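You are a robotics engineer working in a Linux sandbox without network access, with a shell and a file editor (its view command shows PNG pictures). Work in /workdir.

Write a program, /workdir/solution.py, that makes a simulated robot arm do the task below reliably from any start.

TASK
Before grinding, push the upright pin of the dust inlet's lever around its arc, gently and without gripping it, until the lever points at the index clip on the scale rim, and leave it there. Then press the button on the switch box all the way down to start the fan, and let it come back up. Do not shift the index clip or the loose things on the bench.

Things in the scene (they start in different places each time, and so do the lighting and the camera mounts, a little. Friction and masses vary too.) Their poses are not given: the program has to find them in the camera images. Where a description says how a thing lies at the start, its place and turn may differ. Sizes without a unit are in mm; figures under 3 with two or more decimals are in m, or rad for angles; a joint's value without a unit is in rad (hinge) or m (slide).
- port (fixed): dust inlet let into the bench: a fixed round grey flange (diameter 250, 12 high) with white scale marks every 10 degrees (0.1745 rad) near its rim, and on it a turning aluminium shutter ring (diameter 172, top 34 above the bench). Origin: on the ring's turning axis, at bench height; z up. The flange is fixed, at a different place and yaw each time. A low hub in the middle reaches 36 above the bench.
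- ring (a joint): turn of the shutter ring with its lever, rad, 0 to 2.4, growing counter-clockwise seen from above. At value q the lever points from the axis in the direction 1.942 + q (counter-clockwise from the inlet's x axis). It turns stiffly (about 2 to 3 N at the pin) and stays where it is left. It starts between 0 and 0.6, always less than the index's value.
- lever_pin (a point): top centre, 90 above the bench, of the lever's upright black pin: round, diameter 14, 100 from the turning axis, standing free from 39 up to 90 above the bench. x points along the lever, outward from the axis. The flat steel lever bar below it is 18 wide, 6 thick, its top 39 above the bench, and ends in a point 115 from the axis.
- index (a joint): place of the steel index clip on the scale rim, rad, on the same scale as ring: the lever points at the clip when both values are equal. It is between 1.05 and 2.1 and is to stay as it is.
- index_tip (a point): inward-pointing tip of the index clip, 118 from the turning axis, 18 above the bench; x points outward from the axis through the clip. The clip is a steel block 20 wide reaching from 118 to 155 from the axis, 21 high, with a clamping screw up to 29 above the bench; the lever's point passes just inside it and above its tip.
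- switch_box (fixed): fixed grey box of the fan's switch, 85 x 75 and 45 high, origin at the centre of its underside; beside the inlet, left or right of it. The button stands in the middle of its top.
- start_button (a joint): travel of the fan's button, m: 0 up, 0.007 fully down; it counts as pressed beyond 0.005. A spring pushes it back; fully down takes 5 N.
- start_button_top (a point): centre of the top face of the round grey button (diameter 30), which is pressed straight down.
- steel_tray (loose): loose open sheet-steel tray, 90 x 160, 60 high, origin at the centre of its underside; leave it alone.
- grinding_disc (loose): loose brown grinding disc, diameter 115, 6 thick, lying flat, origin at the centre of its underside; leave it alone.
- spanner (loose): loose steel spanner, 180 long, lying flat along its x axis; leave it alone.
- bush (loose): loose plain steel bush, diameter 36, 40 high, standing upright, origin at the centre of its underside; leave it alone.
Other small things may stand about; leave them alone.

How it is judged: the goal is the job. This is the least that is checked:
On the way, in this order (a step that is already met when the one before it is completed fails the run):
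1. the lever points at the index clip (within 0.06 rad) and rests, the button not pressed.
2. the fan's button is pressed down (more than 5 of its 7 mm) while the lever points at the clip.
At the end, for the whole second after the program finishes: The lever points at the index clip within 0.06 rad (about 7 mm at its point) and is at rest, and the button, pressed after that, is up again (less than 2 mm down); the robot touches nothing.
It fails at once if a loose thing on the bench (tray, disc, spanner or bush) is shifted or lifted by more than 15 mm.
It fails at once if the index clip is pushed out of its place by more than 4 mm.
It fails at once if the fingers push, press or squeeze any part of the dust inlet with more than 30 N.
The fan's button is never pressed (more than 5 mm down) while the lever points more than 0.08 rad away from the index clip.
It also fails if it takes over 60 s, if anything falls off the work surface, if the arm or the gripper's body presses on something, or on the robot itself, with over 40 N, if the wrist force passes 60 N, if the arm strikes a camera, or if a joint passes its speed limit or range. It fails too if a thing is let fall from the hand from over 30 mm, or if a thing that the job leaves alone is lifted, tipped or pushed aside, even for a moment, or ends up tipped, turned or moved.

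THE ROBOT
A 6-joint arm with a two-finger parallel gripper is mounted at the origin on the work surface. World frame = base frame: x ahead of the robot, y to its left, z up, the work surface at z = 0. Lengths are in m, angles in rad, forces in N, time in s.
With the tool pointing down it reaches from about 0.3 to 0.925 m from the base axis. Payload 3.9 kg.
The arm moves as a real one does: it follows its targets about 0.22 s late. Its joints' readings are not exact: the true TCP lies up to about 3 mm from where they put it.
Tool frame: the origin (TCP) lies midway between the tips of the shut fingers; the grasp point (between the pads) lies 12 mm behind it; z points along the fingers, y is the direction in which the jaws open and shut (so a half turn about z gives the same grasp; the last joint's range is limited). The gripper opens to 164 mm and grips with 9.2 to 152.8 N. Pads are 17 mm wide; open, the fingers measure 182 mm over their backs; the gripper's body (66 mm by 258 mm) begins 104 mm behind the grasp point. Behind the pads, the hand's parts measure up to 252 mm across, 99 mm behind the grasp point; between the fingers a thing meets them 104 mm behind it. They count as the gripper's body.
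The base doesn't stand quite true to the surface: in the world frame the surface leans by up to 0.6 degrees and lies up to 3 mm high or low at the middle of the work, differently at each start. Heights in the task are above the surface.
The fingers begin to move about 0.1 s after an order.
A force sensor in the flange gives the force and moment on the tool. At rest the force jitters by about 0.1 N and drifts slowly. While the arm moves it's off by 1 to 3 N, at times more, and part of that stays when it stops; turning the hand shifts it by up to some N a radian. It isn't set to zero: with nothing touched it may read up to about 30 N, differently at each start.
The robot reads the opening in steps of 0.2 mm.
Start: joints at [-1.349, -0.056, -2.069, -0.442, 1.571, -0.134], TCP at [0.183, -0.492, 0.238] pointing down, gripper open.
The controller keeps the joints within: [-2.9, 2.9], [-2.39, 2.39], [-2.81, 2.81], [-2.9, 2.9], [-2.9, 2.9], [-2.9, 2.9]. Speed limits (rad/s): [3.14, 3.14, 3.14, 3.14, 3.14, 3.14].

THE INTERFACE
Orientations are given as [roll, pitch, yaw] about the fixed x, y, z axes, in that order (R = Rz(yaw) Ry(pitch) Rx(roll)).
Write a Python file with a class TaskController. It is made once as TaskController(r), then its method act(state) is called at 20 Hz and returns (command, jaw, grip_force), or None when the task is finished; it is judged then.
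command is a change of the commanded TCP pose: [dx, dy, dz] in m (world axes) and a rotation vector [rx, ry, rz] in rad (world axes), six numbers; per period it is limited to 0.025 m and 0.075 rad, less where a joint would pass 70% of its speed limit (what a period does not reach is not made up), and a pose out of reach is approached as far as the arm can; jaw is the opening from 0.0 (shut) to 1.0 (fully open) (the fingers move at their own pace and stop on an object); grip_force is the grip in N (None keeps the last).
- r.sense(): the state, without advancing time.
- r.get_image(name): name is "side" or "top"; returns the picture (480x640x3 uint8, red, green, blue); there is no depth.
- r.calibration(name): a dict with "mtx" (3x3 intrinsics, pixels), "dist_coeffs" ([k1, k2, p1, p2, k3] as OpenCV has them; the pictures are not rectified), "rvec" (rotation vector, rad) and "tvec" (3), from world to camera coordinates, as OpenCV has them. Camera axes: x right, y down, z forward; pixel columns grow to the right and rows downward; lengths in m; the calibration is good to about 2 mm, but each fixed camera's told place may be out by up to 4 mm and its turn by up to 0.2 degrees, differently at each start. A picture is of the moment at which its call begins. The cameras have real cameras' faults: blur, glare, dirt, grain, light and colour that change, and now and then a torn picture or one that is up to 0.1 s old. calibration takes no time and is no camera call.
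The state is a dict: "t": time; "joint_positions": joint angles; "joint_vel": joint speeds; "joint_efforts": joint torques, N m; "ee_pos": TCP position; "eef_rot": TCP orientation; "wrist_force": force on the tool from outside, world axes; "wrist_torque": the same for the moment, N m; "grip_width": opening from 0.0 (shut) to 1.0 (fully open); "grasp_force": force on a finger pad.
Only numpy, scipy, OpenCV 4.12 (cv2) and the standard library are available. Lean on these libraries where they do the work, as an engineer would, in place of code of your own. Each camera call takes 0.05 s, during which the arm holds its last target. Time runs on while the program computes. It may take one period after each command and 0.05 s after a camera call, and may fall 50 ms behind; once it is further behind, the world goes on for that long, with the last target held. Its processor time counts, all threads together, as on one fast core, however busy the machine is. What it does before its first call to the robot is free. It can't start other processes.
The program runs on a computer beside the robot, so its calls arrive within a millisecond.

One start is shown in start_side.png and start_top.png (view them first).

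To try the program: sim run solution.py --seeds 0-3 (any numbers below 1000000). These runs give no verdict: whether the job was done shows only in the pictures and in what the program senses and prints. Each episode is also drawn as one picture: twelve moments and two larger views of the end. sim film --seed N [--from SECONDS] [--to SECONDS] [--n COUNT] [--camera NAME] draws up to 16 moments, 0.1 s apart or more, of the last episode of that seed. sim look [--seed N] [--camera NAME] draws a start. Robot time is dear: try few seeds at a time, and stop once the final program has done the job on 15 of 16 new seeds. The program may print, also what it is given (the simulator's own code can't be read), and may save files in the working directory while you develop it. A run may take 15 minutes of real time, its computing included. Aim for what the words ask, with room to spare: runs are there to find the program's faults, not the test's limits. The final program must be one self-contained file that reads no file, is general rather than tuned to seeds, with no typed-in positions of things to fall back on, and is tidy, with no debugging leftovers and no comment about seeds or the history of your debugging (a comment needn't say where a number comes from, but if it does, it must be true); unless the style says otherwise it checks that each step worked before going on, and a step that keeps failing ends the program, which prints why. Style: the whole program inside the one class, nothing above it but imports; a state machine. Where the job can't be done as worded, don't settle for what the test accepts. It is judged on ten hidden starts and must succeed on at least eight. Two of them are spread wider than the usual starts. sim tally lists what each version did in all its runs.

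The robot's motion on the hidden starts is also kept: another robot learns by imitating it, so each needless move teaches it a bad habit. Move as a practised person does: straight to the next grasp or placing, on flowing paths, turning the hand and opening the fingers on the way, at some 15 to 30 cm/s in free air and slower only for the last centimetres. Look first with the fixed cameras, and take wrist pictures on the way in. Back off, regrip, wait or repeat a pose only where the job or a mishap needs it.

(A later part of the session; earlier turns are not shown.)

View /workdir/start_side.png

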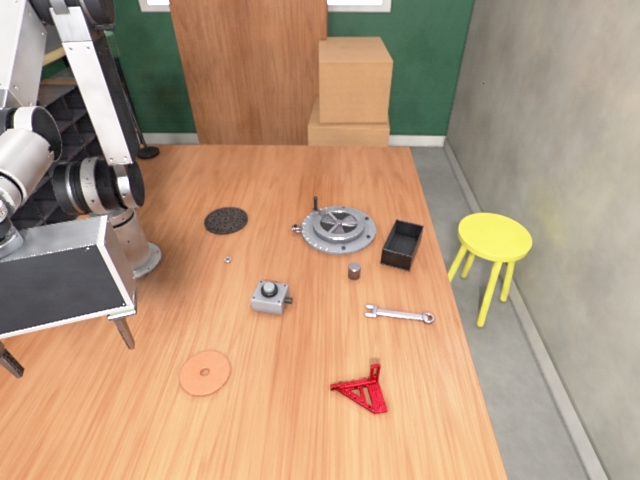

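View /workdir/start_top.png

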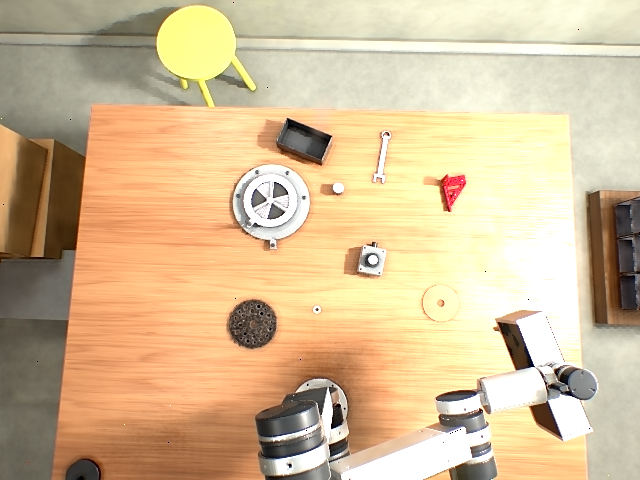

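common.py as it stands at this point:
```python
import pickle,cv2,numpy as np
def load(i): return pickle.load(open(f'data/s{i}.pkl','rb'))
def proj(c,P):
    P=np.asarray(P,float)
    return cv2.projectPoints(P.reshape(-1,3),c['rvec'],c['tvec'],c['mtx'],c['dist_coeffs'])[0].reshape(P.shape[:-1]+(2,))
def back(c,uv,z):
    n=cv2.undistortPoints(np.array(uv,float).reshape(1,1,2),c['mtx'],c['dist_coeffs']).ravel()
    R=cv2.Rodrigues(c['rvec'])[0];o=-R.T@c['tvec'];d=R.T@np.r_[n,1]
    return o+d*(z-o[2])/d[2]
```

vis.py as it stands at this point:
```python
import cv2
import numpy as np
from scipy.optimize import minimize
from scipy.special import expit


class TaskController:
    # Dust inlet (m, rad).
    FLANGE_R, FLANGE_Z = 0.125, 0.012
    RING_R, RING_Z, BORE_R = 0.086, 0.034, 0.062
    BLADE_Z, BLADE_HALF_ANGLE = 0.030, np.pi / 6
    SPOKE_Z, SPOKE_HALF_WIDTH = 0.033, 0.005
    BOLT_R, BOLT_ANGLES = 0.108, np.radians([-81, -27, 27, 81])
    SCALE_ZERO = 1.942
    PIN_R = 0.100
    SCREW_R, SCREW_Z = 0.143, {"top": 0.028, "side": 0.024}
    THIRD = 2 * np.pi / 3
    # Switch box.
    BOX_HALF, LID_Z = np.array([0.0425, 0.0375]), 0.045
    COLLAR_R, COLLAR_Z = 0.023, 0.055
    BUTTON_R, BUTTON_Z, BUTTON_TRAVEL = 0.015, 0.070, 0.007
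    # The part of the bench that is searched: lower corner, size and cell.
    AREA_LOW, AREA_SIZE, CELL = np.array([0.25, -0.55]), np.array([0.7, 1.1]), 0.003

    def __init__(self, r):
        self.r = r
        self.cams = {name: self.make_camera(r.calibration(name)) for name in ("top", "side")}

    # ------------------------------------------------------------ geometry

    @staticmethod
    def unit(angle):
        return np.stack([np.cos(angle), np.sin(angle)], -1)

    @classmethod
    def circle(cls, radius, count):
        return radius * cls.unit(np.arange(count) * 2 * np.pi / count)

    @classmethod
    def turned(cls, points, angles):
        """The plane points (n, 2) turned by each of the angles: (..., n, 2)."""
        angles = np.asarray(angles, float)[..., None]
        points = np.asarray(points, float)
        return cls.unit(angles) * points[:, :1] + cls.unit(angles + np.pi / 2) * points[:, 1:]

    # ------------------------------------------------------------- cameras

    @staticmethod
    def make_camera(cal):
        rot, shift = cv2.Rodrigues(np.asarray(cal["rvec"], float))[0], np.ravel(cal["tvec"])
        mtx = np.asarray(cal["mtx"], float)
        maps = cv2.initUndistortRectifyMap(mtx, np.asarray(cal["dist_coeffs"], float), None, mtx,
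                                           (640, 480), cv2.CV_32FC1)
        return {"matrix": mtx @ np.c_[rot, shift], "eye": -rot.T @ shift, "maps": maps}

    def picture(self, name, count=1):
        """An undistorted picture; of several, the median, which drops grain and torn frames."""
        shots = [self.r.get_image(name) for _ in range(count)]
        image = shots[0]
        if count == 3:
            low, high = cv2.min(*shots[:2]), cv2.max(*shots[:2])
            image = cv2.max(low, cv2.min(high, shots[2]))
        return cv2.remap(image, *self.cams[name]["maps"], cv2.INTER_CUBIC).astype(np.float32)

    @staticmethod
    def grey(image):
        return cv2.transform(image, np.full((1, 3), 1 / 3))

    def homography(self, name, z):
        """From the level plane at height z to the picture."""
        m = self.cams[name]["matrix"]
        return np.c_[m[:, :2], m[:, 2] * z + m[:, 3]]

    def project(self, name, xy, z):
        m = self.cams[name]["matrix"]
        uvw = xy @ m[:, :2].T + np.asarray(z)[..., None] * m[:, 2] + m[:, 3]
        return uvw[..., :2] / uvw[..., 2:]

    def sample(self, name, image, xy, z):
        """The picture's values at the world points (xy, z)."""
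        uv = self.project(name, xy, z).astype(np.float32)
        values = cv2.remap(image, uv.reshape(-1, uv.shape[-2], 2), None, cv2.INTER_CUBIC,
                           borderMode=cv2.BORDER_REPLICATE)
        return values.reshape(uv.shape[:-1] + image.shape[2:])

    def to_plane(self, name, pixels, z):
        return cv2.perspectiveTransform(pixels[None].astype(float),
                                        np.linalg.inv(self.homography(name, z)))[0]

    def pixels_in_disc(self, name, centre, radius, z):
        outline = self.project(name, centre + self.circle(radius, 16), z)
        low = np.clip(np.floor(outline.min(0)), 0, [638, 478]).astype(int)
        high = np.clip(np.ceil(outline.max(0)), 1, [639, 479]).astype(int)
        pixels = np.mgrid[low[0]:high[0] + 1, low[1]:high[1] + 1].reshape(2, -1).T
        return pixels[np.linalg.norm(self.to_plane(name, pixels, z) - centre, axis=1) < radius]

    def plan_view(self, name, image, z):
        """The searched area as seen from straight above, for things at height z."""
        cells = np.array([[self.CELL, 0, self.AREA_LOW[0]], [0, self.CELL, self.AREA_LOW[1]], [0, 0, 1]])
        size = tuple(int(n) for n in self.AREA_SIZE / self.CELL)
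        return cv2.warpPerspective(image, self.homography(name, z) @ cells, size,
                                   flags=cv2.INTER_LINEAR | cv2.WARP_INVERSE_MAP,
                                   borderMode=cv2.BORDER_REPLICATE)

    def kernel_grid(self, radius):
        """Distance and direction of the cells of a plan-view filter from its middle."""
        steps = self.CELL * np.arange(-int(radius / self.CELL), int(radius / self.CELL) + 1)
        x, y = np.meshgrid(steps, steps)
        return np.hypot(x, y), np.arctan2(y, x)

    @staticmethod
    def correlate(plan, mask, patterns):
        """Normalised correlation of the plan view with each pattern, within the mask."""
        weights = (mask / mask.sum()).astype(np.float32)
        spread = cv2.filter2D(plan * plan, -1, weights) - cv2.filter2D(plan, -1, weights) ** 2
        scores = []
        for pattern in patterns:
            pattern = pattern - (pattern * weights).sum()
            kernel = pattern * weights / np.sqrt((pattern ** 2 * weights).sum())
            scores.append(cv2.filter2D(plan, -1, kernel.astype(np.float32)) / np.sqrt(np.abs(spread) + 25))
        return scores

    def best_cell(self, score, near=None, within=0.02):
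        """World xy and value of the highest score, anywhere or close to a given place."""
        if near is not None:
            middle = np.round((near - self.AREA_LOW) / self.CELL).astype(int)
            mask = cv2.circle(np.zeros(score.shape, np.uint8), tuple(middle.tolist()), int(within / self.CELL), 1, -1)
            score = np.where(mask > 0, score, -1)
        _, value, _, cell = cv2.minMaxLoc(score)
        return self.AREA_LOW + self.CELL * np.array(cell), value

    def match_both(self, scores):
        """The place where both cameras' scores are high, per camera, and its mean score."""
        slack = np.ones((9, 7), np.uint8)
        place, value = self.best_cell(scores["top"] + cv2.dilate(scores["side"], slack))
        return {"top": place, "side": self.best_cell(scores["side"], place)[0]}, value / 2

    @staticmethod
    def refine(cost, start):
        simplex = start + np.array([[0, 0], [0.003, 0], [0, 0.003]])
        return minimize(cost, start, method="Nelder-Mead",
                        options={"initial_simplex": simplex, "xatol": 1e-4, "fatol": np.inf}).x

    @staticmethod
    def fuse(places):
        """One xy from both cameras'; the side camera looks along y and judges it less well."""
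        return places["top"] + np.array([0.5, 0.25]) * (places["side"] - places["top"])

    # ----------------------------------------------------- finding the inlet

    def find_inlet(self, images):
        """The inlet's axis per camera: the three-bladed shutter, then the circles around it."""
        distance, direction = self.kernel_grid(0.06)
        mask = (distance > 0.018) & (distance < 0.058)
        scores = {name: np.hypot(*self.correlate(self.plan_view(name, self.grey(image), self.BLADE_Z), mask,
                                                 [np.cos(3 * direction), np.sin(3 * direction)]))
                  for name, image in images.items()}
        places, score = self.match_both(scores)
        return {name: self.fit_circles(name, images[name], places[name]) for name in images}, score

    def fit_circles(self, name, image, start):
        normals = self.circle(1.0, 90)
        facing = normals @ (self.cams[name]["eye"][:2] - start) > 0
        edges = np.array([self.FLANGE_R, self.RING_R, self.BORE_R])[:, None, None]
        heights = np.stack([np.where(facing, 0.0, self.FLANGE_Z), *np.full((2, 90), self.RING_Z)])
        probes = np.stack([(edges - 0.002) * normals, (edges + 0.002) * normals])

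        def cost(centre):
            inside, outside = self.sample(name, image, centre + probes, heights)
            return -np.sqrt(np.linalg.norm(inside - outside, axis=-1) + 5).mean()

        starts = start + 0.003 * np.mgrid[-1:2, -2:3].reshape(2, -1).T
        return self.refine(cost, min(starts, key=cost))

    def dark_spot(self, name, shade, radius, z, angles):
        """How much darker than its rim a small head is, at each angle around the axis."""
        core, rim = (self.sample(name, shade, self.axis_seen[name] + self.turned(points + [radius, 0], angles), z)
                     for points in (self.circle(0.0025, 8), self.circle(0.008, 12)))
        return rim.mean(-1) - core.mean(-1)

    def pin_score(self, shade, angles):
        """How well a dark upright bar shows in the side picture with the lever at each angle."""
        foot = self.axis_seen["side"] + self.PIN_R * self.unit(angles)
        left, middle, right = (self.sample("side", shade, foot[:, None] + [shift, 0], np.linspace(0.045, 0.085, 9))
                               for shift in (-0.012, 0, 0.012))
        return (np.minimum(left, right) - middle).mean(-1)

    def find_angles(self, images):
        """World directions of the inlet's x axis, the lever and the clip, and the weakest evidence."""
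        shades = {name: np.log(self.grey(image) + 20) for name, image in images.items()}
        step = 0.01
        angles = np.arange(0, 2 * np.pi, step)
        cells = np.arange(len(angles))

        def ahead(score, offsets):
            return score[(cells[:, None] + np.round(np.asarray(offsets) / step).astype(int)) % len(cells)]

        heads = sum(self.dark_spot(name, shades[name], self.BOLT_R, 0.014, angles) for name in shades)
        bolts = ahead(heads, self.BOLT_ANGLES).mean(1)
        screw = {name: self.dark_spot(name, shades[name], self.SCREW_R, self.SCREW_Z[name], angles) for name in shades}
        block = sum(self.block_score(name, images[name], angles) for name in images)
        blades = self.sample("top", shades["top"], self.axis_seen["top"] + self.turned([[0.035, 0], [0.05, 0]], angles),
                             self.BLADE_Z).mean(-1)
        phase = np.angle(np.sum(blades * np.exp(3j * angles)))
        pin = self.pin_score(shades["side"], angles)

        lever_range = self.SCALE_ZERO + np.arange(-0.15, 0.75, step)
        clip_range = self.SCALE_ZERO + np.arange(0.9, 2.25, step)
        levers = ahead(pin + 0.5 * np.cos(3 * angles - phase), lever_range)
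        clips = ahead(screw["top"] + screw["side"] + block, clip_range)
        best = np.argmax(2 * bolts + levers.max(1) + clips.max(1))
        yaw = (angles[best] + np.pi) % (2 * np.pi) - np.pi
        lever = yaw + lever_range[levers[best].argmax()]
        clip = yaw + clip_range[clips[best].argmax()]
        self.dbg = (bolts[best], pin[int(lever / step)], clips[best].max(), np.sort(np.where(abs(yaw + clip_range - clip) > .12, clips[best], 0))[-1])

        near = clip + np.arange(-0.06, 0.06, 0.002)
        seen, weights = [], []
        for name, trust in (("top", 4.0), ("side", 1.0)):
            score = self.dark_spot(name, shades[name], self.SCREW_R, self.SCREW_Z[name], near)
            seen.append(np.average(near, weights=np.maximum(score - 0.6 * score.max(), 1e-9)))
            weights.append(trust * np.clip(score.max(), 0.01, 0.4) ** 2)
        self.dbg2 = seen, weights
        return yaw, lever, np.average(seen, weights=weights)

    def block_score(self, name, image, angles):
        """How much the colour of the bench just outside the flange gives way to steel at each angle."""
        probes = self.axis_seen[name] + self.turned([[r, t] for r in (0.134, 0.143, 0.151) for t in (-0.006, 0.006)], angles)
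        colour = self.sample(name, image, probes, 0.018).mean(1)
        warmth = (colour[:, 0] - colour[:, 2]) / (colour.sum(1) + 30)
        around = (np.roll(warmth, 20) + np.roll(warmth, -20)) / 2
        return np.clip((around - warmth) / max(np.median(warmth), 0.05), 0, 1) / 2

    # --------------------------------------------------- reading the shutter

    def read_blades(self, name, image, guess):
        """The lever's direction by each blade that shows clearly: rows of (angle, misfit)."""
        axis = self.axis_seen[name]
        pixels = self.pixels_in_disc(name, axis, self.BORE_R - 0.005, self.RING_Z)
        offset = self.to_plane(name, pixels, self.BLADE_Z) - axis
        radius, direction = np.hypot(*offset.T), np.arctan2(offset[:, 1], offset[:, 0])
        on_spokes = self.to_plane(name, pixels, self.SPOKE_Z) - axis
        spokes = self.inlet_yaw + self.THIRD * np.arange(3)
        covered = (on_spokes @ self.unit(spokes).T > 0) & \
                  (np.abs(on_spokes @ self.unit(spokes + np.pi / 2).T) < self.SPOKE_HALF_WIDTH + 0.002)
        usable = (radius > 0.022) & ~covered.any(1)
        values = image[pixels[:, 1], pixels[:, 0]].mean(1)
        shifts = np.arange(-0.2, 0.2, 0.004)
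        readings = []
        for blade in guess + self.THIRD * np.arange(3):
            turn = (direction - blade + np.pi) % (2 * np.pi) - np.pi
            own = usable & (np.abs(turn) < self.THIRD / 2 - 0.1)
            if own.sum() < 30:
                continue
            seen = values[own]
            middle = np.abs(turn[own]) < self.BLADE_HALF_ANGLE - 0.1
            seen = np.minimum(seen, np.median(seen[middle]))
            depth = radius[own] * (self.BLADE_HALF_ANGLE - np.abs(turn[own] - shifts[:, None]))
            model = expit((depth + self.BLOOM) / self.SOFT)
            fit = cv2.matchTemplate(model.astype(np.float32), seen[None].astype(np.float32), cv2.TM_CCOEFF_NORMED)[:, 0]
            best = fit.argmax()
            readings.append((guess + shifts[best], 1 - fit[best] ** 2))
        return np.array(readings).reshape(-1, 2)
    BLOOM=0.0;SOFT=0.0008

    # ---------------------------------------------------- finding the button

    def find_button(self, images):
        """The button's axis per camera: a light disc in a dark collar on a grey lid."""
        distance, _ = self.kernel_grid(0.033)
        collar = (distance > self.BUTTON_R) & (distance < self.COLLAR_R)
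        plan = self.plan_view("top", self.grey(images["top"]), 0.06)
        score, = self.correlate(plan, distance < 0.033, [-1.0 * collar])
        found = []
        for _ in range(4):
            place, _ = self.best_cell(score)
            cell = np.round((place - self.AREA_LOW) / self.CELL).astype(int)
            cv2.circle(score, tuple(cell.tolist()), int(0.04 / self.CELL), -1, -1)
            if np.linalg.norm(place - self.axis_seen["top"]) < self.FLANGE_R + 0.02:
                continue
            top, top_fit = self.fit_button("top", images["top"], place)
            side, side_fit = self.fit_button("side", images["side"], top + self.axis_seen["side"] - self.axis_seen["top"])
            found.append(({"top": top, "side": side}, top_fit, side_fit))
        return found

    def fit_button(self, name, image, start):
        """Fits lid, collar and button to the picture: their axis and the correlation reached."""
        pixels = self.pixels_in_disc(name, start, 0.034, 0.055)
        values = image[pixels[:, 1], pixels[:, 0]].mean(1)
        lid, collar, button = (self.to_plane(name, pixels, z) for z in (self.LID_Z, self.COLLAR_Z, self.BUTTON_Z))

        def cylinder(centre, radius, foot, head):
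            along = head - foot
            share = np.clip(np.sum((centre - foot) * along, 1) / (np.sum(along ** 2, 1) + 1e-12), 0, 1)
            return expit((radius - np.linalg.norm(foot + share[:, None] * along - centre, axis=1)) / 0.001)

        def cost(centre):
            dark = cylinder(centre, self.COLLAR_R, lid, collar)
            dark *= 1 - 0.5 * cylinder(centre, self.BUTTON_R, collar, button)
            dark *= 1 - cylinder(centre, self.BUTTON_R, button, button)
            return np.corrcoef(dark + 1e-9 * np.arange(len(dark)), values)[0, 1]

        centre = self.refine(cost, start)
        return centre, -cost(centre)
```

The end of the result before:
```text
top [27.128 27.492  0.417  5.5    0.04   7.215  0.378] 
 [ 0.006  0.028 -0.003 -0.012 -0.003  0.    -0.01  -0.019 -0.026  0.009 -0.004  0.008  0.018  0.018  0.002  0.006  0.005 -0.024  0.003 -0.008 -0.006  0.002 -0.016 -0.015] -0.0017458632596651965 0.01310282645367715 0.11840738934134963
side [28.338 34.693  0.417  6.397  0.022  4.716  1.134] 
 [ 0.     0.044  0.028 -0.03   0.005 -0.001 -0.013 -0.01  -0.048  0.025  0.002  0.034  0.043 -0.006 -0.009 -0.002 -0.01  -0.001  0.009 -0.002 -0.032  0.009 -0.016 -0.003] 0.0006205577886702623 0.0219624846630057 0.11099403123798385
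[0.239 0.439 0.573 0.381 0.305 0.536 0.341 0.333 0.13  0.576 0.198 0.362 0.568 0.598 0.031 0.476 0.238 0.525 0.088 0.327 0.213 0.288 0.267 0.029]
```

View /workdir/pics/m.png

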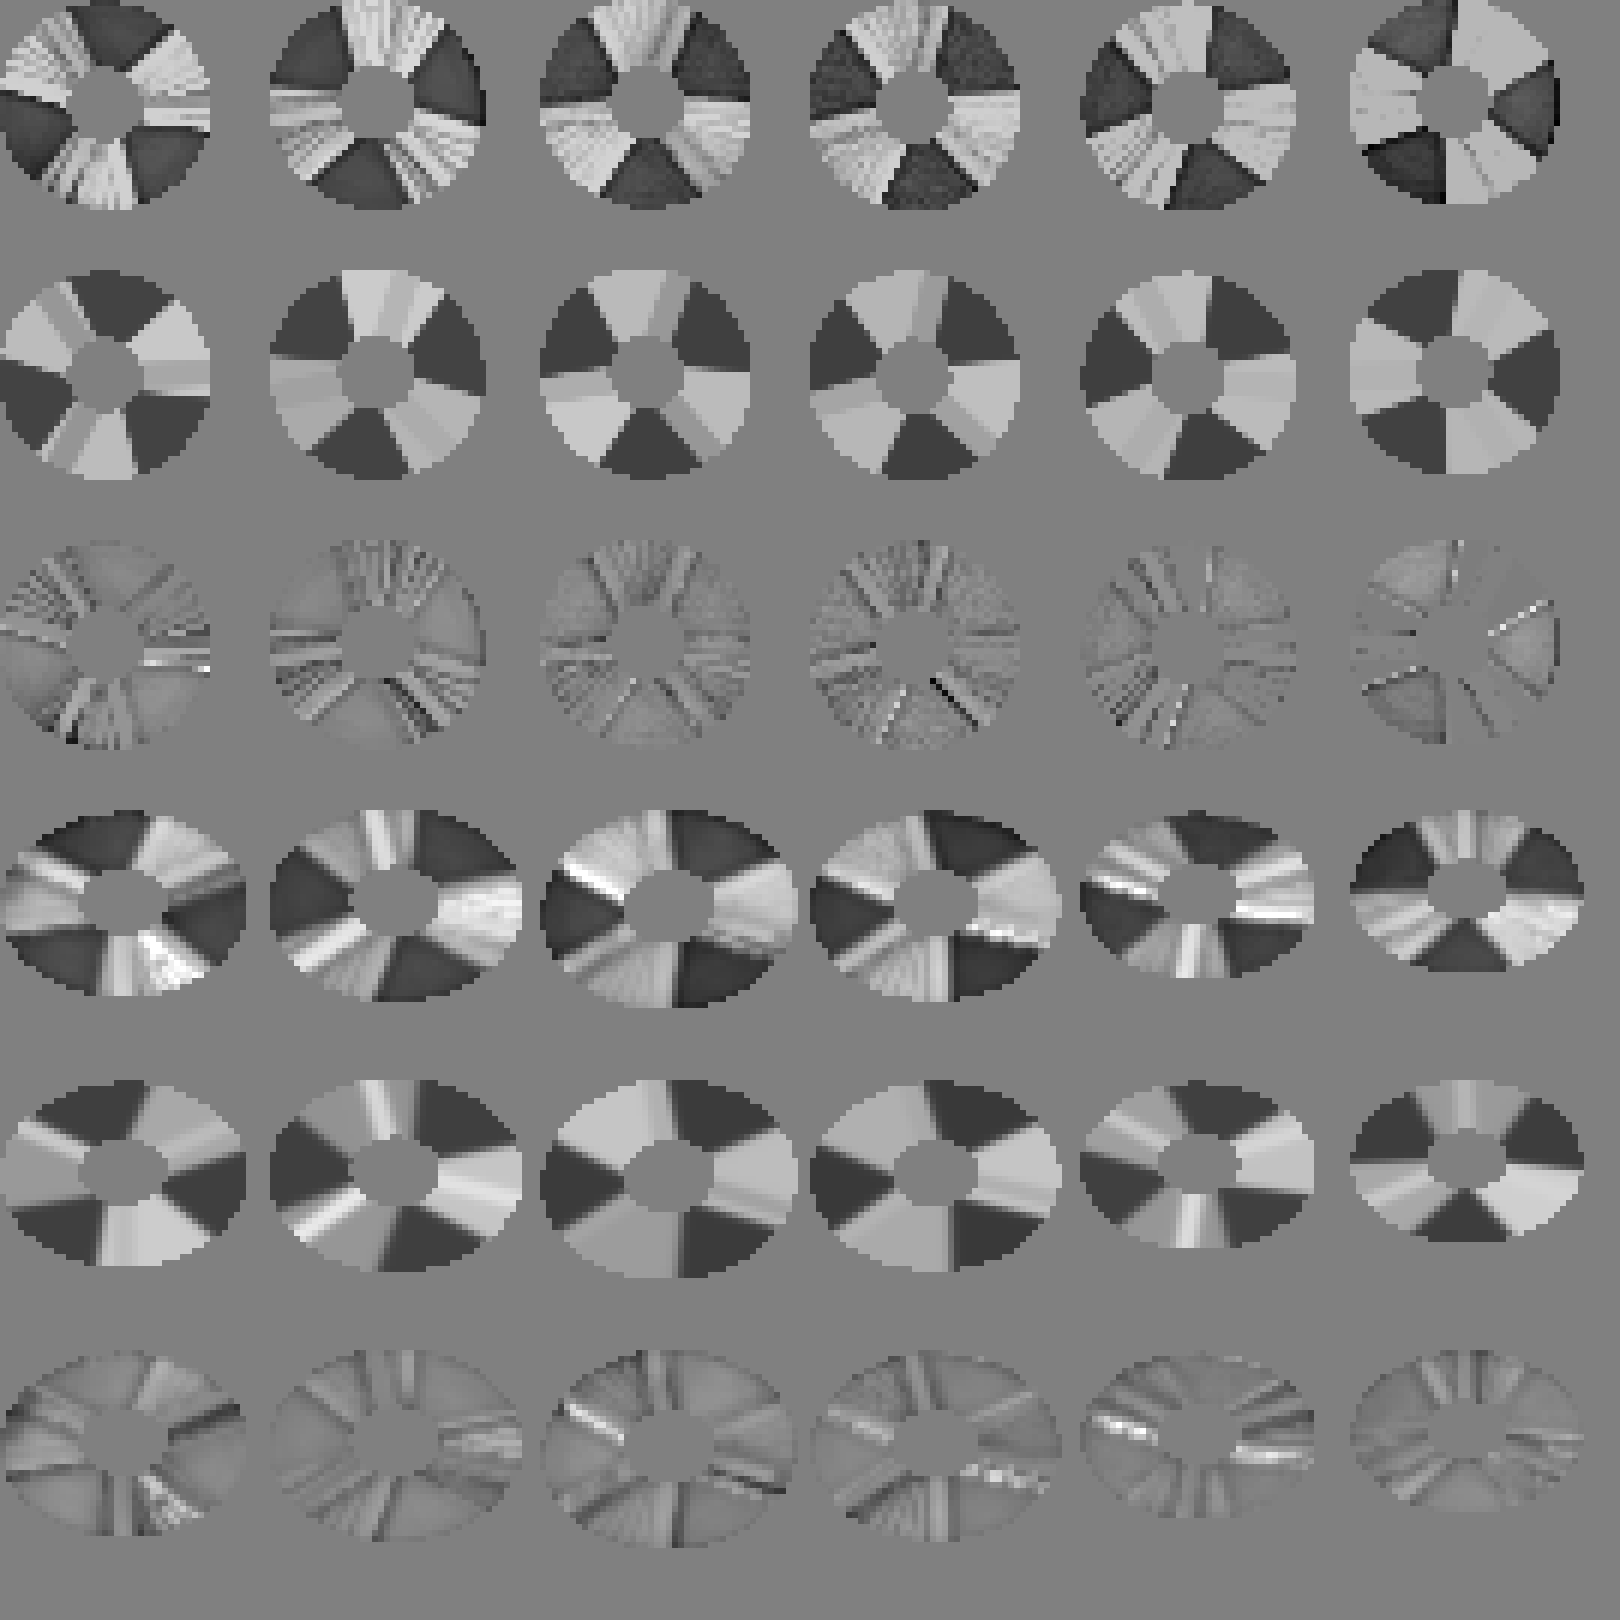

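```bash
cd /workdir; python3 - <<'E'
v=open('vis.py').read()
geom=v[v.index('    # ------------------------------------------------------------ geometry'):v.index('    def find_angles')]
block=v[v.index('    def block_score'):v.index('    # --------------------------------------------------- reading the shutter')]
fitb=v[v.index('    def fit_button'):]
head='''import cv2
import numpy as np
from scipy.interpolate import BSpline
from scipy.optimize import minimize
from scipy.spatial.transform import Rotation
from scipy.special import expit


class TaskController:
    """Pushes the dust inlet's lever to the index clip, then presses the fan's button.

    States: look -> approach -> push -> settle -> cross -> press -> release.
    The back of the shut fingers pushes the pin. The shutter's blades turn with the lever and
    stay in sight meanwhile, so they serve as its gauge. All angles around the inlet's axis are
    world directions, and each camera measures them around the axis as it sees it, which
    cancels its calibration error. Units: m, rad, s, N.
    """

    # Dust inlet.
    FLANGE_R, FLANGE_Z = 0.125, 0.012
    RING_R, RING_Z, BORE_R = 0.086, 0.034, 0.062
    BLADE_Z, BLADE_HALF_ANGLE, BLADE_BORDER = 0.028, 0.417, 0.006
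    SPOKE_HALF_WIDTH = 0.005
    THIRD = 2 * np.pi / 3
    BOLT_R, BOLT_ANGLES = 0.108, np.radians([-81, -27, 27, 81])
    SCALE_ZERO = 1.942
    PIN_R, PIN_TOP = 0.100, 0.090
    SCREW_R, SCREW_Z = 0.143, {"top": 0.028, "side": 0.024}

    # Switch box.
    LID_Z = 0.045
    COLLAR_R, COLLAR_Z = 0.023, 0.055
    BUTTON_R, BUTTON_Z, BUTTON_TRAVEL = 0.015, 0.070, 0.007
    SPRING_PRELOAD, SPRING_RATE = 1.8, 430.0

    # The part of the bench that is searched: lower corner, size and cell.
    AREA_LOW, AREA_SIZE, CELL = np.array([0.25, -0.55]), np.array([0.7, 1.1]), 0.003

    # Motion.
    PERIOD = 0.05
    FREE_SPEED, FREE_ACCEL, TURN_RATE = 0.28, 0.6, 1.0
    TRAVEL_Z, PUSH_Z = 0.165, 0.062
    PUSH_GAP = 0.0175                    # from the TCP to the pin's axis while they touch
    RUN_UP = 0.12                        # angle left between finger and pin on arrival
    TOUCH_RATE, PUSH_RATE = 0.4, 0.7     # rad/s around the inlet's axis
    PRESS_SPEED, CREEP_SPEED = 0.016, 0.0025
    HEIGHT_DOUBT = 0.009                 # bench and arm errors together

    # Checks.
    AIM_TOLERANCE, LEVER_TOLERANCE = 0.015, 0.04
    JAM_FORCE, BOTTOM_FORCE = 15.0, 7.0
    MAX_TRIES, TIME_LIMIT = 3, 55.0

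    def __init__(self, r):
        self.r = r
        self.cams = {name: self.make_camera(r.calibration(name)) for name in ("top", "side")}
        self.now = r.sense()
        self.sent_position = np.array(self.now["ee_pos"], float)
        self.sent_rotation = Rotation.from_euler("xyz", self.now["eef_rot"])
        self.position, self.rotation = self.sent_position, self.sent_rotation
        self.sent_at = self.now["t"]
        self.tries = {}
        self.enter(self.look)

    def act(self, state):
        self.now = state
        if state["t"] > self.TIME_LIMIT:
            self.stop("out of time")
        if self.state is not None:
            self.state()
        if self.state is None:
            return None
        return self.command(), 0.0, 20.0

    # -------------------------------------------------------------- states

    def enter(self, state):
        self.state, self.entered_at = state, self.r.sense()["t"]

    def stop(self, reason):
        print("Stopped:", reason)
        self.state = None

    def may_retry(self, step, reason):
        """Counts a failure of the step; ends the program if it keeps failing."""
        self.tries[step] = self.tries.get(step, 0) + 1
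        if self.tries[step] >= self.MAX_TRIES:
            self.stop(f"the {step} failed {self.MAX_TRIES} times: {reason}")
            return False
        print(f"Repeating the {step}: {reason}")
        return True

    def look(self):
        """Finds inlet, lever, clip and button while the arm is still out of the way."""
        images = {name: self.picture(name, steady=True) for name in self.cams}
        missing = self.find_inlet(images) or self.find_lever_and_clip(images) or self.find_button(images)
        if missing:
            self.may_retry("look", f"cannot make out {missing}")
        else:
            self.start_approach()
            self.approach()

    def start_approach(self, lead_in=()):
        """Plans one sweep over the pin, down behind it and onto its arc."""
        self.sense = 1.0 if self.clip > self.lever else -1.0
        self.lean = self.choose_lean()
        self.hand_angle = self.lever - self.sense * self.RUN_UP
        self.rate = self.TOUCH_RATE
        self.offsets, self.misses, self.read_at = [], 0, self.now["t"]
        points = [self.push_pose(self.hand_angle - self.sense * back, z)[0]
                  for back, z in ((0.22, self.TRAVEL_Z + 0.02), (0.2, 0.1), (0.12, self.PUSH_Z), (0.0, self.PUSH_Z))]
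        self.plan([*lead_in, *points], self.push_pose(self.hand_angle)[1], self.rate * self.PIN_R,
                  turn_between=(0.0, 0.85))
        self.enter(self.approach)

    def approach(self):
        if self.follow():
            self.free_force = np.array(self.now["wrist_force"])
            self.enter(self.push)

    def push(self):
        """Walks the fingers round the arc and stops where the gauge puts the lever at the clip."""
        if self.now["t"] - self.read_at > 0.22:
            self.track_lever()
        if np.linalg.norm(self.now["wrist_force"] - self.free_force) > self.JAM_FORCE:
            return self.push_again("the fingers met too much resistance")
        if self.misses >= 3:
            return self.push_again("the lever does not follow the fingers")
        dt = self.step_time()
        left = self.sense * (self.clip - self.lever_offset() - self.hand_angle)
        touching = self.sense * (self.measured_hand_angle() - self.push_start) > 0
        self.rate = min(self.rate + dt, self.PUSH_RATE if touching else self.TOUCH_RATE, 0.08 + 2.2 * max(left, 0))
        self.hand_angle += self.sense * np.clip(left, 0, self.rate * dt)
        self.position, self.rotation = self.push_pose(self.hand_angle)
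        if left <= self.rate * dt:
            self.enter(self.settle)

    def settle(self):
        """Reads the lever as the arm comes to rest against it."""
        waited = self.now["t"] - self.entered_at
        if waited < 0.12:
            return
        self.track_lever()
        if waited < 0.2:
            return
        if self.sense * (self.clip - self.lever_offset() - self.hand_angle) > self.AIM_TOLERANCE:
            self.enter(self.push)
        else:
            self.checks = []
            self.start_crossing(self.way_out())
            self.cross()

    def push_again(self, reason):
        if self.may_retry("push", reason):
            self.start_approach(self.way_out() if self.position[2] < self.PIN_TOP + 0.02 else ())

    def start_crossing(self, lead_in):
        """Plans one sweep to just above the button, with the hand coming upright on the way."""
        upright = Rotation.from_euler("xyz", [np.pi, 0, self.hand_angle - np.pi])
        points = [np.r_[self.button, z] for z in (self.TRAVEL_Z, self.BUTTON_Z + self.HEIGHT_DOUBT + 0.003)]
        self.plan([*lead_in, *points], upright, self.PRESS_SPEED, turn_between=(0.2, 0.85))
        self.enter(self.cross)

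    def cross(self):
        """Goes to the button, and checks the lever once the fingers have let go of it."""
        let_go = self.now["ee_pos"][2] > self.PUSH_Z + 0.004
        if let_go and len(self.checks) < 3 and self.now["t"] - self.read_at > 0.12 and not self.lever_confirmed():
            angle = self.read_lever(self.lever)
            if angle is not None:
                self.checks.append(angle)
        arrived = self.follow()
        if len(self.checks) == 3 and not self.lever_confirmed():
            self.lever = np.median(self.checks)
            self.push_again(f"the lever is {self.lever - self.clip:+.3f} rad from the clip")
        elif arrived and self.lever_confirmed():
            self.record = []
            self.enter(self.press)
        elif arrived and self.now["t"] - self.entered_at > self.path_times[-1] + 2.0:
            self.stop("the lever cannot be seen to point at the clip, so the button is left alone")

    def lever_confirmed(self):
        return bool(self.checks) and abs(np.median(self.checks) - self.clip) < self.LEVER_TOLERANCE

    def press(self):
        """Feels for the button, runs down its travel and creeps onto its stop."""
        height, force = self.now["ee_pos"][2], self.now["wrist_force"][2]
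        if height < self.BUTTON_Z + self.HEIGHT_DOUBT + 0.008:
            self.record.append((height, force))
        floor = self.BUTTON_Z + self.HEIGHT_DOUBT - self.BUTTON_TRAVEL
        if len(self.record) >= 4:
            top, highest_top, idle_force = self.fit_spring()
            floor = highest_top - self.BUTTON_TRAVEL + 0.0003
            if force - idle_force > self.BOTTOM_FORCE:
                return self.start_release(top, idle_force, top - height > self.BUTTON_TRAVEL - 0.0015)
            if height < self.BUTTON_Z - self.HEIGHT_DOUBT - self.BUTTON_TRAVEL:
                return self.start_release(top, idle_force, False)
        speed = np.clip((self.position[2] - floor) / self.PERIOD, self.CREEP_SPEED, self.PRESS_SPEED)
        self.position = self.position - [0, 0, speed * self.PERIOD]

    def fit_spring(self):
        """From the forces felt: likeliest and highest plausible button top, and the idle force."""
        heights, forces = np.array(self.record).T
        tops = self.BUTTON_Z + np.arange(-0.02, self.HEIGHT_DOUBT + 0.003, 0.0002)
        depth = tops[:, None] - heights
        excess = forces - np.where(depth > 0, self.SPRING_PRELOAD + self.SPRING_RATE * depth, 0)
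        idle = np.median(excess, axis=1)
        misfit = np.minimum((excess - idle[:, None]) ** 2, 4.0).sum(1)
        best = misfit.argmin()
        return tops[best], tops[misfit < misfit[best] + 1.0].max(), idle[best]

    def start_release(self, top, idle_force, pressed):
        self.button_top, self.idle_force, self.pressed = top, idle_force, pressed
        self.position = np.r_[self.button, self.now["ee_pos"][2]]
        self.plan([np.r_[self.button, self.BUTTON_Z + rise] for rise in (0.015, 0.04)], self.rotation, 0.0)
        self.enter(self.release)
        self.follow()

    def release(self):
        """Lifts off the button, and ends once the hand is clear and still."""
        if not self.follow() or self.position[2] - self.now["ee_pos"][2] > 0.004:
            return
        if not self.pressed:
            if self.may_retry("press", "the button's full travel was not felt"):
                self.position = self.sent_position
                self.plan([np.r_[self.button, self.BUTTON_Z + self.HEIGHT_DOUBT + rise] for rise in (0.015, 0.003)],
                          self.rotation, self.PRESS_SPEED)
                self.enter(self.cross)
        elif abs(self.now["wrist_force"][2] - self.idle_force) > self.BOTTOM_FORCE:
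            self.stop("the hand still touches something above the button")
        else:
            print(f"Done: lever {np.median(self.checks) - self.clip:+.3f} rad from the clip, button pressed.")
            self.state = None

    # -------------------------------------------------------------- motion

    def step_time(self):
        """The time that the next command has to cover; camera calls lengthen it."""
        return float(np.clip(self.r.sense()["t"] - self.sent_at, self.PERIOD, 2 * self.PERIOD))

    def command(self):
        """The step to the wanted pose, kept within what the controller takes in one period."""
        move = self.position - self.sent_position
        turn = (self.rotation * self.sent_rotation.inv()).as_rotvec()
        share = 1 / max(1.0, np.linalg.norm(move) / 0.024, np.linalg.norm(turn) / 0.07)
        self.sent_position = self.sent_position + share * move
        self.sent_rotation = Rotation.from_rotvec(share * turn) * self.sent_rotation
        self.sent_at = self.r.sense()["t"]
        return share * np.r_[move, turn]

    def plan(self, corners, rotation, end_speed, turn_between=(0.0, 1.0)):
        """A smooth timed path from the present target, rounding the corners, to the last one."""
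        corners = np.array([self.position, *corners])
        knots = np.r_[0, 0, np.linspace(0, 1, len(corners) - 1), 1, 1]
        points = BSpline(knots, corners, 2)(np.linspace(0, 1, 200))
        lengths = np.linalg.norm(np.diff(points, axis=0), axis=1) + 1e-9
        along = np.r_[0, np.cumsum(lengths)]
        turned = np.interp(along / along[-1], turn_between, [0, 1])
        turned = turned ** 2 * (3 - 2 * turned)
        turn = (rotation * self.rotation.inv()).as_rotvec()

        bend = np.linalg.norm(np.gradient(np.gradient(points, along, axis=0), along, axis=0), axis=1)
        twist = np.gradient(turned, along) * np.linalg.norm(turn)
        limits = np.minimum(np.sqrt(self.FREE_ACCEL / (bend + 1e-9)), self.TURN_RATE / (np.abs(twist) + 1e-9))
        limits = np.minimum(limits, self.FREE_SPEED)
        limits[0], limits[-1] = 0.0, end_speed
        speeds = np.sqrt(np.min(limits ** 2 + 2 * self.FREE_ACCEL * np.abs(along[:, None] - along), axis=1))

        self.path_times = np.r_[0, np.cumsum(2 * lengths / (speeds[:-1] + speeds[1:]))]
        self.path = np.c_[points, turned[:, None] * turn]
        self.path_rotation, self.path_clock = self.rotation, 0.0

    def follow(self):
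        """Advances along the path; true at its end."""
        self.path_clock += self.step_time()
        pose = np.array([np.interp(self.path_clock, self.path_times, column) for column in self.path.T])
        self.position, self.rotation = pose[:3], Rotation.from_rotvec(pose[3:]) * self.path_rotation
        return self.path_clock >= self.path_times[-1]

    def choose_lean(self):
        """How far the hand leans outward: out of the top camera's view, but not too near the base."""
        outward = self.unit(self.clip)
        eye = self.cams["top"]["eye"]
        lean = np.clip(np.arctan2((eye[:2] - self.axis - self.PIN_R * outward) @ outward, eye[2]) + 0.12, 0, 0.33)
        room = np.linalg.norm(self.axis) - self.PIN_R - 0.33
        return min(lean, max(room, 0) / 0.45)

    def push_pose(self, angle, z=PUSH_Z):
        """The TCP pose in which the back of a finger touches the pin with the lever at this angle."""
        ahead = self.unit(angle + np.pi / 2)
        radius = self.PIN_R - 0.018 * np.tan(self.lean)
        position = np.r_[self.axis + radius * self.unit(angle) - self.sense * self.PUSH_GAP * ahead, z]
        upright = Rotation.from_euler("xyz", [np.pi, 0, angle - np.pi])
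        return position, Rotation.from_rotvec(self.lean * np.r_[ahead, 0]) * upright

    def measured_hand_angle(self):
        """The angle for which push_pose gives the place where the arm really is."""
        wanted = self.push_pose(self.hand_angle)[0][:2] - self.axis
        actual = self.now["ee_pos"][:2] - self.axis
        return self.hand_angle + np.angle(complex(*actual) / complex(*wanted))

    def way_out(self):
        """Corners of the path back from the pin and up over it."""
        angle = self.measured_hand_angle()
        return [self.push_pose(angle - self.sense * back, z)[0]
                for back, z in ((0.07, self.PUSH_Z + 0.01), (0.1, self.TRAVEL_Z))]

    # ------------------------------------------------- following the lever

    def lever_offset(self):
        """By how much the lever has lately been seen ahead of the hand's angle."""
        return float(np.median(self.offsets[-4:])) if self.offsets else 0.0

    def track_lever(self):
        hand = self.measured_hand_angle()
        if self.sense * (hand - self.push_start) < 0.0:
            return
        angle = self.read_lever(hand + self.lever_offset())
        if angle is None:
            return
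        self.lever = angle
        if abs(angle - hand) > 0.15:
            self.misses += 1
        else:
            self.misses = 0
            if abs(angle - self.push_start) > 0.03:
                self.offsets.append(angle - hand)

    def read_lever(self, expected):
        """The lever's direction from a fresh picture, or None if no camera shows the blades."""
        self.read_at = self.now["t"]
        for name in self.cams:
            angle = self.read_shutter(name, self.grey(self.picture(name)), expected)
            if angle is not None:
                return angle
        return None

    def read_shutter(self, name, image, expected):
        """Fits each blade's outline, leaving out the fixed spokes; two blades have to agree."""
        axis = self.axis_seen[name]
        pixels = self.pixels_in_disc(name, axis, self.BORE_R - 0.005, self.RING_Z)
        offset = self.to_plane(name, pixels, self.BLADE_Z) - axis
        radius, direction = np.hypot(*offset.T), np.arctan2(offset[:, 1], offset[:, 0])
        values = image[pixels[:, 1], pixels[:, 0]]
        level = self.to_plane(name, pixels, self.RING_Z) - axis
        spokes = self.inlet_yaw + self.THIRD * np.arange(3)
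        on_spoke = (level @ self.unit(spokes).T > 0) & \\
                   (np.abs(level @ self.unit(spokes + np.pi / 2).T) < self.SPOKE_HALF_WIDTH + 0.002)
        usable = (radius > 0.024) & ~on_spoke.any(1)

        phase = np.angle(np.sum((values - values.mean()) * np.exp(3j * (direction - expected))))
        for guess in (expected, expected + phase / 3):
            angles = []
            for blade in guess + self.THIRD * np.arange(3):
                turn = (direction - blade + np.pi) % (2 * np.pi) - np.pi
                own = usable & (np.abs(turn) < self.THIRD / 2 - 0.1)
                shift = self.fit_blade(radius[own], turn[own], values[own])
                if shift is not None:
                    angles.append(guess + shift)
            if len(angles) == 3 or (len(angles) == 2 and np.ptp(angles) < 0.06):
                return np.mean(angles) if np.ptp(angles) < 0.06 else np.median(angles)
        return None

    def fit_blade(self, radius, turn, values):
        """The turn of one light blade over the dark duct, or None if it is hidden."""
        shifts = np.arange(-0.2, 0.2, 0.004)
        values = np.minimum(values, np.median(values[np.abs(turn) < self.BLADE_HALF_ANGLE]))
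        depth = radius * (self.BLADE_HALF_ANGLE - np.abs(turn - shifts[:, None])) + self.BLADE_BORDER
        models = expit(depth / 0.0008).astype(np.float32)
        fit = cv2.matchTemplate(models, values[None].astype(np.float32), cv2.TM_CCOEFF_NORMED)[:, 0]
        best = fit.argmax()
        return shifts[best] if fit[best] > 0.85 and 0 < best < len(shifts) - 1 else None

'''
geom=geom.replace(geom[geom.index('    def picture'):geom.index('    @staticmethod\n    def grey')],'''    def picture(self, name, steady=False):
        """An undistorted picture; a steady one is the median of three, against grain and tears."""
        image = self.r.get_image(name)
        if steady:
            second, third = self.r.get_image(name), self.r.get_image(name)
            image = cv2.max(cv2.min(image, second), cv2.min(cv2.max(image, second), third))
        return cv2.remap(image, *self.cams[name]["maps"], cv2.INTER_CUBIC).astype(np.float32)

''')
geom=geom.replace('''"""The inlet's axis per camera: the three-bladed shutter, then the circles around it."""''','''"""Finds the axis by the three-bladed shutter and the circles round it; returns what is missing."""''')
geom=geom.replace('''        return {name: self.fit_circles(name, images[name], places[name]) for name in images}, score
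''','''        self.axis_seen = {name: self.fit_circles(name, images[name], places[name]) for name in images}
        self.axis = self.fuse(self.axis_seen)
        if score < 0.5 or np.linalg.norm(self.axis_seen["top"] - self.axis_seen["side"]) > 0.03:
            return "the dust inlet"
        return None
''')
angles='''    def find_lever_and_clip(self, images):
        """Finds the directions of the inlet's x axis, lever and clip; returns what is missing."""
        shades = {name: np.log(self.grey(image) + 20) for name, image in images.items()}
        count = 628
        step = 2 * np.pi / count
        angles = step * np.arange(count)

        def ahead(score, offsets):
            """For each yaw of the inlet, the scores at these angles from its x axis."""
            return score[(np.arange(count)[:, None] + np.round(offsets / step).astype(int)) % count]

        heads = sum(self.dark_spot(name, shades[name], self.BOLT_R, self.FLANGE_Z + 0.002, angles) for name in shades)
        clip_signs = sum(self.dark_spot(name, shades[name], self.SCREW_R, self.SCREW_Z[name], angles)
                         + self.block_score(name, images[name], angles) for name in shades)
        probes = self.axis_seen["top"] + self.turned([[0.035, 0], [0.05, 0]], angles)
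        phase = np.angle(self.sample("top", shades["top"], probes, self.BLADE_Z).mean(1) @ np.exp(3j * angles))
        lever_signs = self.pin_score(shades["side"], angles) + 0.5 * np.cos(3 * angles - phase)

        lever_range = self.SCALE_ZERO + np.arange(-0.15, 0.75, step)
        clip_range = self.SCALE_ZERO + np.arange(0.9, 2.25, step)
        bolts = ahead(heads, self.BOLT_ANGLES).mean(1)
        levers, clips = ahead(lever_signs, lever_range), ahead(clip_signs, clip_range)
        best = np.argmax(2 * bolts + levers.max(1) + clips.max(1))
        if levers[best].max() < 0.4:
            return "the lever"
        if clips[best].max() < 0.6:
            return "the index clip"

        self.inlet_yaw = (angles[best] + np.pi) % (2 * np.pi) - np.pi
        self.clip = self.centre_on_screw(shades, self.inlet_yaw + clip_range[clips[best].argmax()])
        self.lever = self.inlet_yaw + lever_range[levers[best].argmax()]
        return None

    def centre_on_screw(self, shades, rough):
        """The clip's exact direction: that of its screw's dark head, chiefly as seen from above."""
        angles = rough + np.arange(-0.06, 0.06, 0.002)
        seen, weights = [], []
        for name, trust in (("top", 4.0), ("side", 1.0)):
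            score = self.dark_spot(name, shades[name], self.SCREW_R, self.SCREW_Z[name], angles)
            seen.append(np.average(angles, weights=np.maximum(score - 0.6 * score.max(), 1e-9)))
            weights.append(trust * np.clip(score.max(), 0.01, 0.4) ** 2)
        return np.average(seen, weights=weights)

'''
button='''    # ---------------------------------------------------- finding the button

    def find_button(self, images):
        """Finds the button, a light disc in a dark collar on a grey lid; returns what is missing."""
        distance, _ = self.kernel_grid(0.033)
        collar = (distance > self.BUTTON_R) & (distance < self.COLLAR_R)
        score, = self.correlate(self.plan_view("top", self.grey(images["top"]), 0.06), distance < 0.033, [-1.0 * collar])

        def blank(place, radius):
            cell = np.round((place - self.AREA_LOW) / self.CELL).astype(int)
            cv2.circle(score, tuple(cell.tolist()), int(radius / self.CELL), -1, -1)

        blank(self.axis_seen["top"], self.FLANGE_R + 0.03)
        best = 0.0
        for _ in range(3):
            place, _ = self.best_cell(score)
            blank(place, 0.04)
            top, top_fit = self.fit_button("top", images["top"], place)
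            side, side_fit = self.fit_button("side", images["side"], top + self.axis_seen["side"] - self.axis_seen["top"])
            fit = (2 * top_fit + side_fit) / 3
            if fit > best and np.linalg.norm(top - side) < 0.03:
                best, self.button = fit, self.fuse({"top": top, "side": side})
        return None if best > 0.6 else "the button"

'''
s=head+geom+angles+block+button+fitb
s=s.replace("        self.hand_angle = self.lever - self.sense * self.RUN_UP\n","        self.push_start = self.lever\n        self.hand_angle = self.lever - self.sense * self.RUN_UP\n")
open('solution.py','w').write(s)
E
cat > mkdbg.py <<'E'
s=open('/workdir/solution.py').read()
s+='''

_Base = TaskController
import pickle, os, time
class Rec:
    def __init__(s, r): s.r=r; s.ims=[]; s.c=None
    def sense(s): return s.r.sense()
    def calibration(s,n): return s.r.calibration(n)
    def get_image(s,n):
        st=s.r.sense(); im=s.r.get_image(n); s.ims.append((n,st,im,s.c.state.__name__ if s.c.state else 'end')); return im
class TaskController(_Base):
    def __init__(s, r):
        s.rec=Rec(r); s.rec.c=s; super().__init__(s.rec); s.log=[]; s.reads=[]
    def read_shutter(s,name,image,expected):
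        a=super().read_shutter(name,image,expected)
        s.reads.append((s.now['t'],s.state.__name__,name,expected,a,s.measured_hand_angle(),len(s.rec.ims)-1)); return a
    def act(s, st):
        n=s.state.__name__; o=super().act(st); s.log.append((n,st,s.sent_position.copy(),s.sent_rotation.as_quat()))
        if o is None:
            for i in range(3):
                for c in('top','side'): s.rec.get_image(c)
            keep={k:v for k,v in s.__dict__.items() if k in('axis','axis_seen','clip','lever','push_start','inlet_yaw','button','button_top','idle_force','lean','offsets','checks','record','log','reads','hand_angle')}
            keep['ims']=s.rec.ims; keep['cal']={c:s.rec.calibration(c) for c in('top','side')}
            f='/workdir/runs/%d_%d.pkl'%(time.time_ns(),os.getpid()); pickle.dump(keep,open(f,'wb')); print(f)
        return o
'''
open('/workdir/dbg.py','w').write(s)
E
cat > go.sh <<'E'
cd /workdir; mkdir -p runs; python3 mkdbg.py; sim run dbg.py --seeds $1 > run.log; grep -v 'runs/\|printed\|drawn' run.log
python3 - <<'F'
import re,os
for s,f in re.findall(r'seed (\d+):.*?(/workdir/runs/\S+pkl)',open('run.log').read(),re.S): os.rename(f,f'runs/r{s}.pkl')
F
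E
cat > t3.py <<'E'
# offline: perception + lagged kinematics, clearance to the pin on the way in
from common import *
from solution import TaskController as T
np.set_printoptions(precision=3,suppress=True,linewidth=220)
class R:
    def __init__(s,d):s.d=d;s.k=0;s.st=dict(d['st'])
    def sense(s):return s.st
    def calibration(s,n):return s.d['cal'][n]
    def get_image(s,n):s.k+=1;return s.d[n][s.k%3]
for s in range(24):
    r=R(load(s));c=T(r);p=r.st['ee_pos'].copy();q=[p,p];cl=1;cmds=[]
    while c.state.__name__ in('look','approach'):
        o=c.act(r.st);cmds.append(o[0]);q.append(c.sent_position);p=p+.31*(q[-2]-p);r.st=dict(r.st,t=r.st['t']+.05,ee_pos=p)
        pin=c.axis+.1*c.unit(c.lever)
        if p[2]<.1: cl=min(cl,np.linalg.norm(p[:2]-pin))
    im={n:c.grey(c.picture(n,True)) for n in c.cams};cm=np.array(cmds)
    print(s,c.axis,c.button,np.array([c.lever,c.clip,c.lean]),'T %.2f clear %.1f vmax %.2f wmax %.2f'%(r.st['t'],cl*1e3,np.linalg.norm(cm[:,:3],axis=1).max()*20,np.linalg.norm(cm[:,3:],axis=1).max()*20),np.array([(c.read_shutter(n,im[n],c.lever) or np.nan)-c.lever for n in im]))
E
python3 t3.py
```

```text
0 [0.55  0.237] [ 0.615 -0.119] [1.592 3.453 0.25 ] T 4.35 clear 38.4 vmax 0.28 wmax 0.25 [ 0.    -0.008]
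1 [ 0.601 -0.134] [0.435 0.208] [2.883 4.094 0.09 ] T 3.05 clear 37.4 vmax 0.28 wmax 0.64 [0.039 0.044]
2 [0.542 0.167] [ 0.638 -0.106] [2.012 2.997 0.192] T 4.10 clear 37.5 vmax 0.28 wmax 0.10 [-0.011 -0.004]
3 [ 0.629 -0.24 ] [0.477 0.191] [2.432 3.576 0.179] T 3.00 clear 37.7 vmax 0.28 wmax 0.33 [-0.04  -0.047]
4 [0.565 0.16 ] [ 0.653 -0.15 ] [1.742 3.012 0.205] T 4.15 clear 37.0 vmax 0.28 wmax 0.19 [-0.012  0.   ]
5 [ 0.593 -0.233] [0.56 0.17] [2.242 2.968 0.262] T 3.00 clear 36.5 vmax 0.28 wmax 0.26 [-0.028 -0.04 ]
6 [0.494 0.241] [ 0.559 -0.141] [2.132 2.953 0.12 ] T 4.30 clear 35.8 vmax 0.28 wmax 0.07 [-0.012 -0.028]
7 [ 0.58  -0.204] [0.429 0.271] [1.962 3.144 0.243] T 3.10 clear 37.0 vmax 0.28 wmax 0.19 [-0.041 -0.035]
8 [0.528 0.248] [ 0.456 -0.062] [2.412 3.745 0.241] T 4.30 clear 36.2 vmax 0.28 wmax 0.22 [-0.02  -0.048]
9 [ 0.627 -0.199] [0.475 0.255] [2.863 4.07  0.068] T 2.95 clear 37.4 vmax 0.28 wmax 0.65 [-0.035 -0.008]
10 [0.649 0.204] [ 0.488 -0.271] [1.722 2.87  0.207] T 4.45 clear 36.6 vmax 0.28 wmax 0.18 [-0.011 -0.012]
11 [0.423 0.252] [ 0.44  -0.084] [1.732 2.674 0.057] T 4.25 clear 37.7 vmax 0.28 wmax 0.16 [0.004 0.004]
12 [ 0.56  -0.198] [0.458 0.111] [2.112 3.284 0.196] T 3.05 clear 35.9 vmax 0.28 wmax 0.16 [0.012 0.037]
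13 [ 0.582 -0.167] [0.576 0.202] [2.232 2.735 0.239] T 3.15 clear 36.1 vmax 0.28 wmax 0.22 [0.017 0.019]
14 [ 0.591 -0.081] [0.661 0.119] [2.412 3.579 0.187] T 3.35 clear 36.7 vmax 0.28 wmax 0.28 [-0.019 -0.028]
15 [0.493 0.152] [ 0.49  -0.258] [1.862 2.824 0.143] T 4.00 clear 37.2 vmax 0.28 wmax 0.13 [0.008 0.02 ]
16 [ 0.579 -0.233] [0.62  0.067] [1.982 3.607 0.145] T 3.05 clear 35.7 vmax 0.28 wmax 0.12 [0.008 0.   ]
17 [0.563 0.083] [ 0.464 -0.127] [2.302 3.254 0.209] T 3.80 clear 38.1 vmax 0.28 wmax 0.19 [-0.028 -0.036]
18 [ 0.599 -0.068] [0.514 0.271] [1.522 2.888 0.247] T 3.55 clear 37.7 vmax 0.28 wmax 0.36 [-0.004  0.001]
19 [ 0.521 -0.229] [0.618 0.204] [1.752 2.947 0.209] T 2.95 clear 35.8 vmax 0.28 wmax 0.29 [-0.011 -0.011]
20 [0.501 0.21 ] [ 0.653 -0.053] [2.292 3.735 0.214] T 4.15 clear 36.9 vmax 0.28 wmax 0.17 [-0.016 -0.02 ]
21 [0.573 0.144] [ 0.474 -0.083] [1.742 3.295 0.213] T 4.10 clear 37.9 vmax 0.28 wmax 0.20 [-0.013 -0.016]
22 [ 0.596 -0.142] [0.443 0.185] [2.402 4.053 0.096] T 3.20 clear 36.4 vmax 0.28 wmax 0.26 [-0.031 -0.032]
23 [0.54  0.211] [ 0.636 -0.135] [1.502 3.39  0.225] T 4.25 clear 38.3 vmax 0.28 wmax 0.30 [-0.021 -0.02 ]
```

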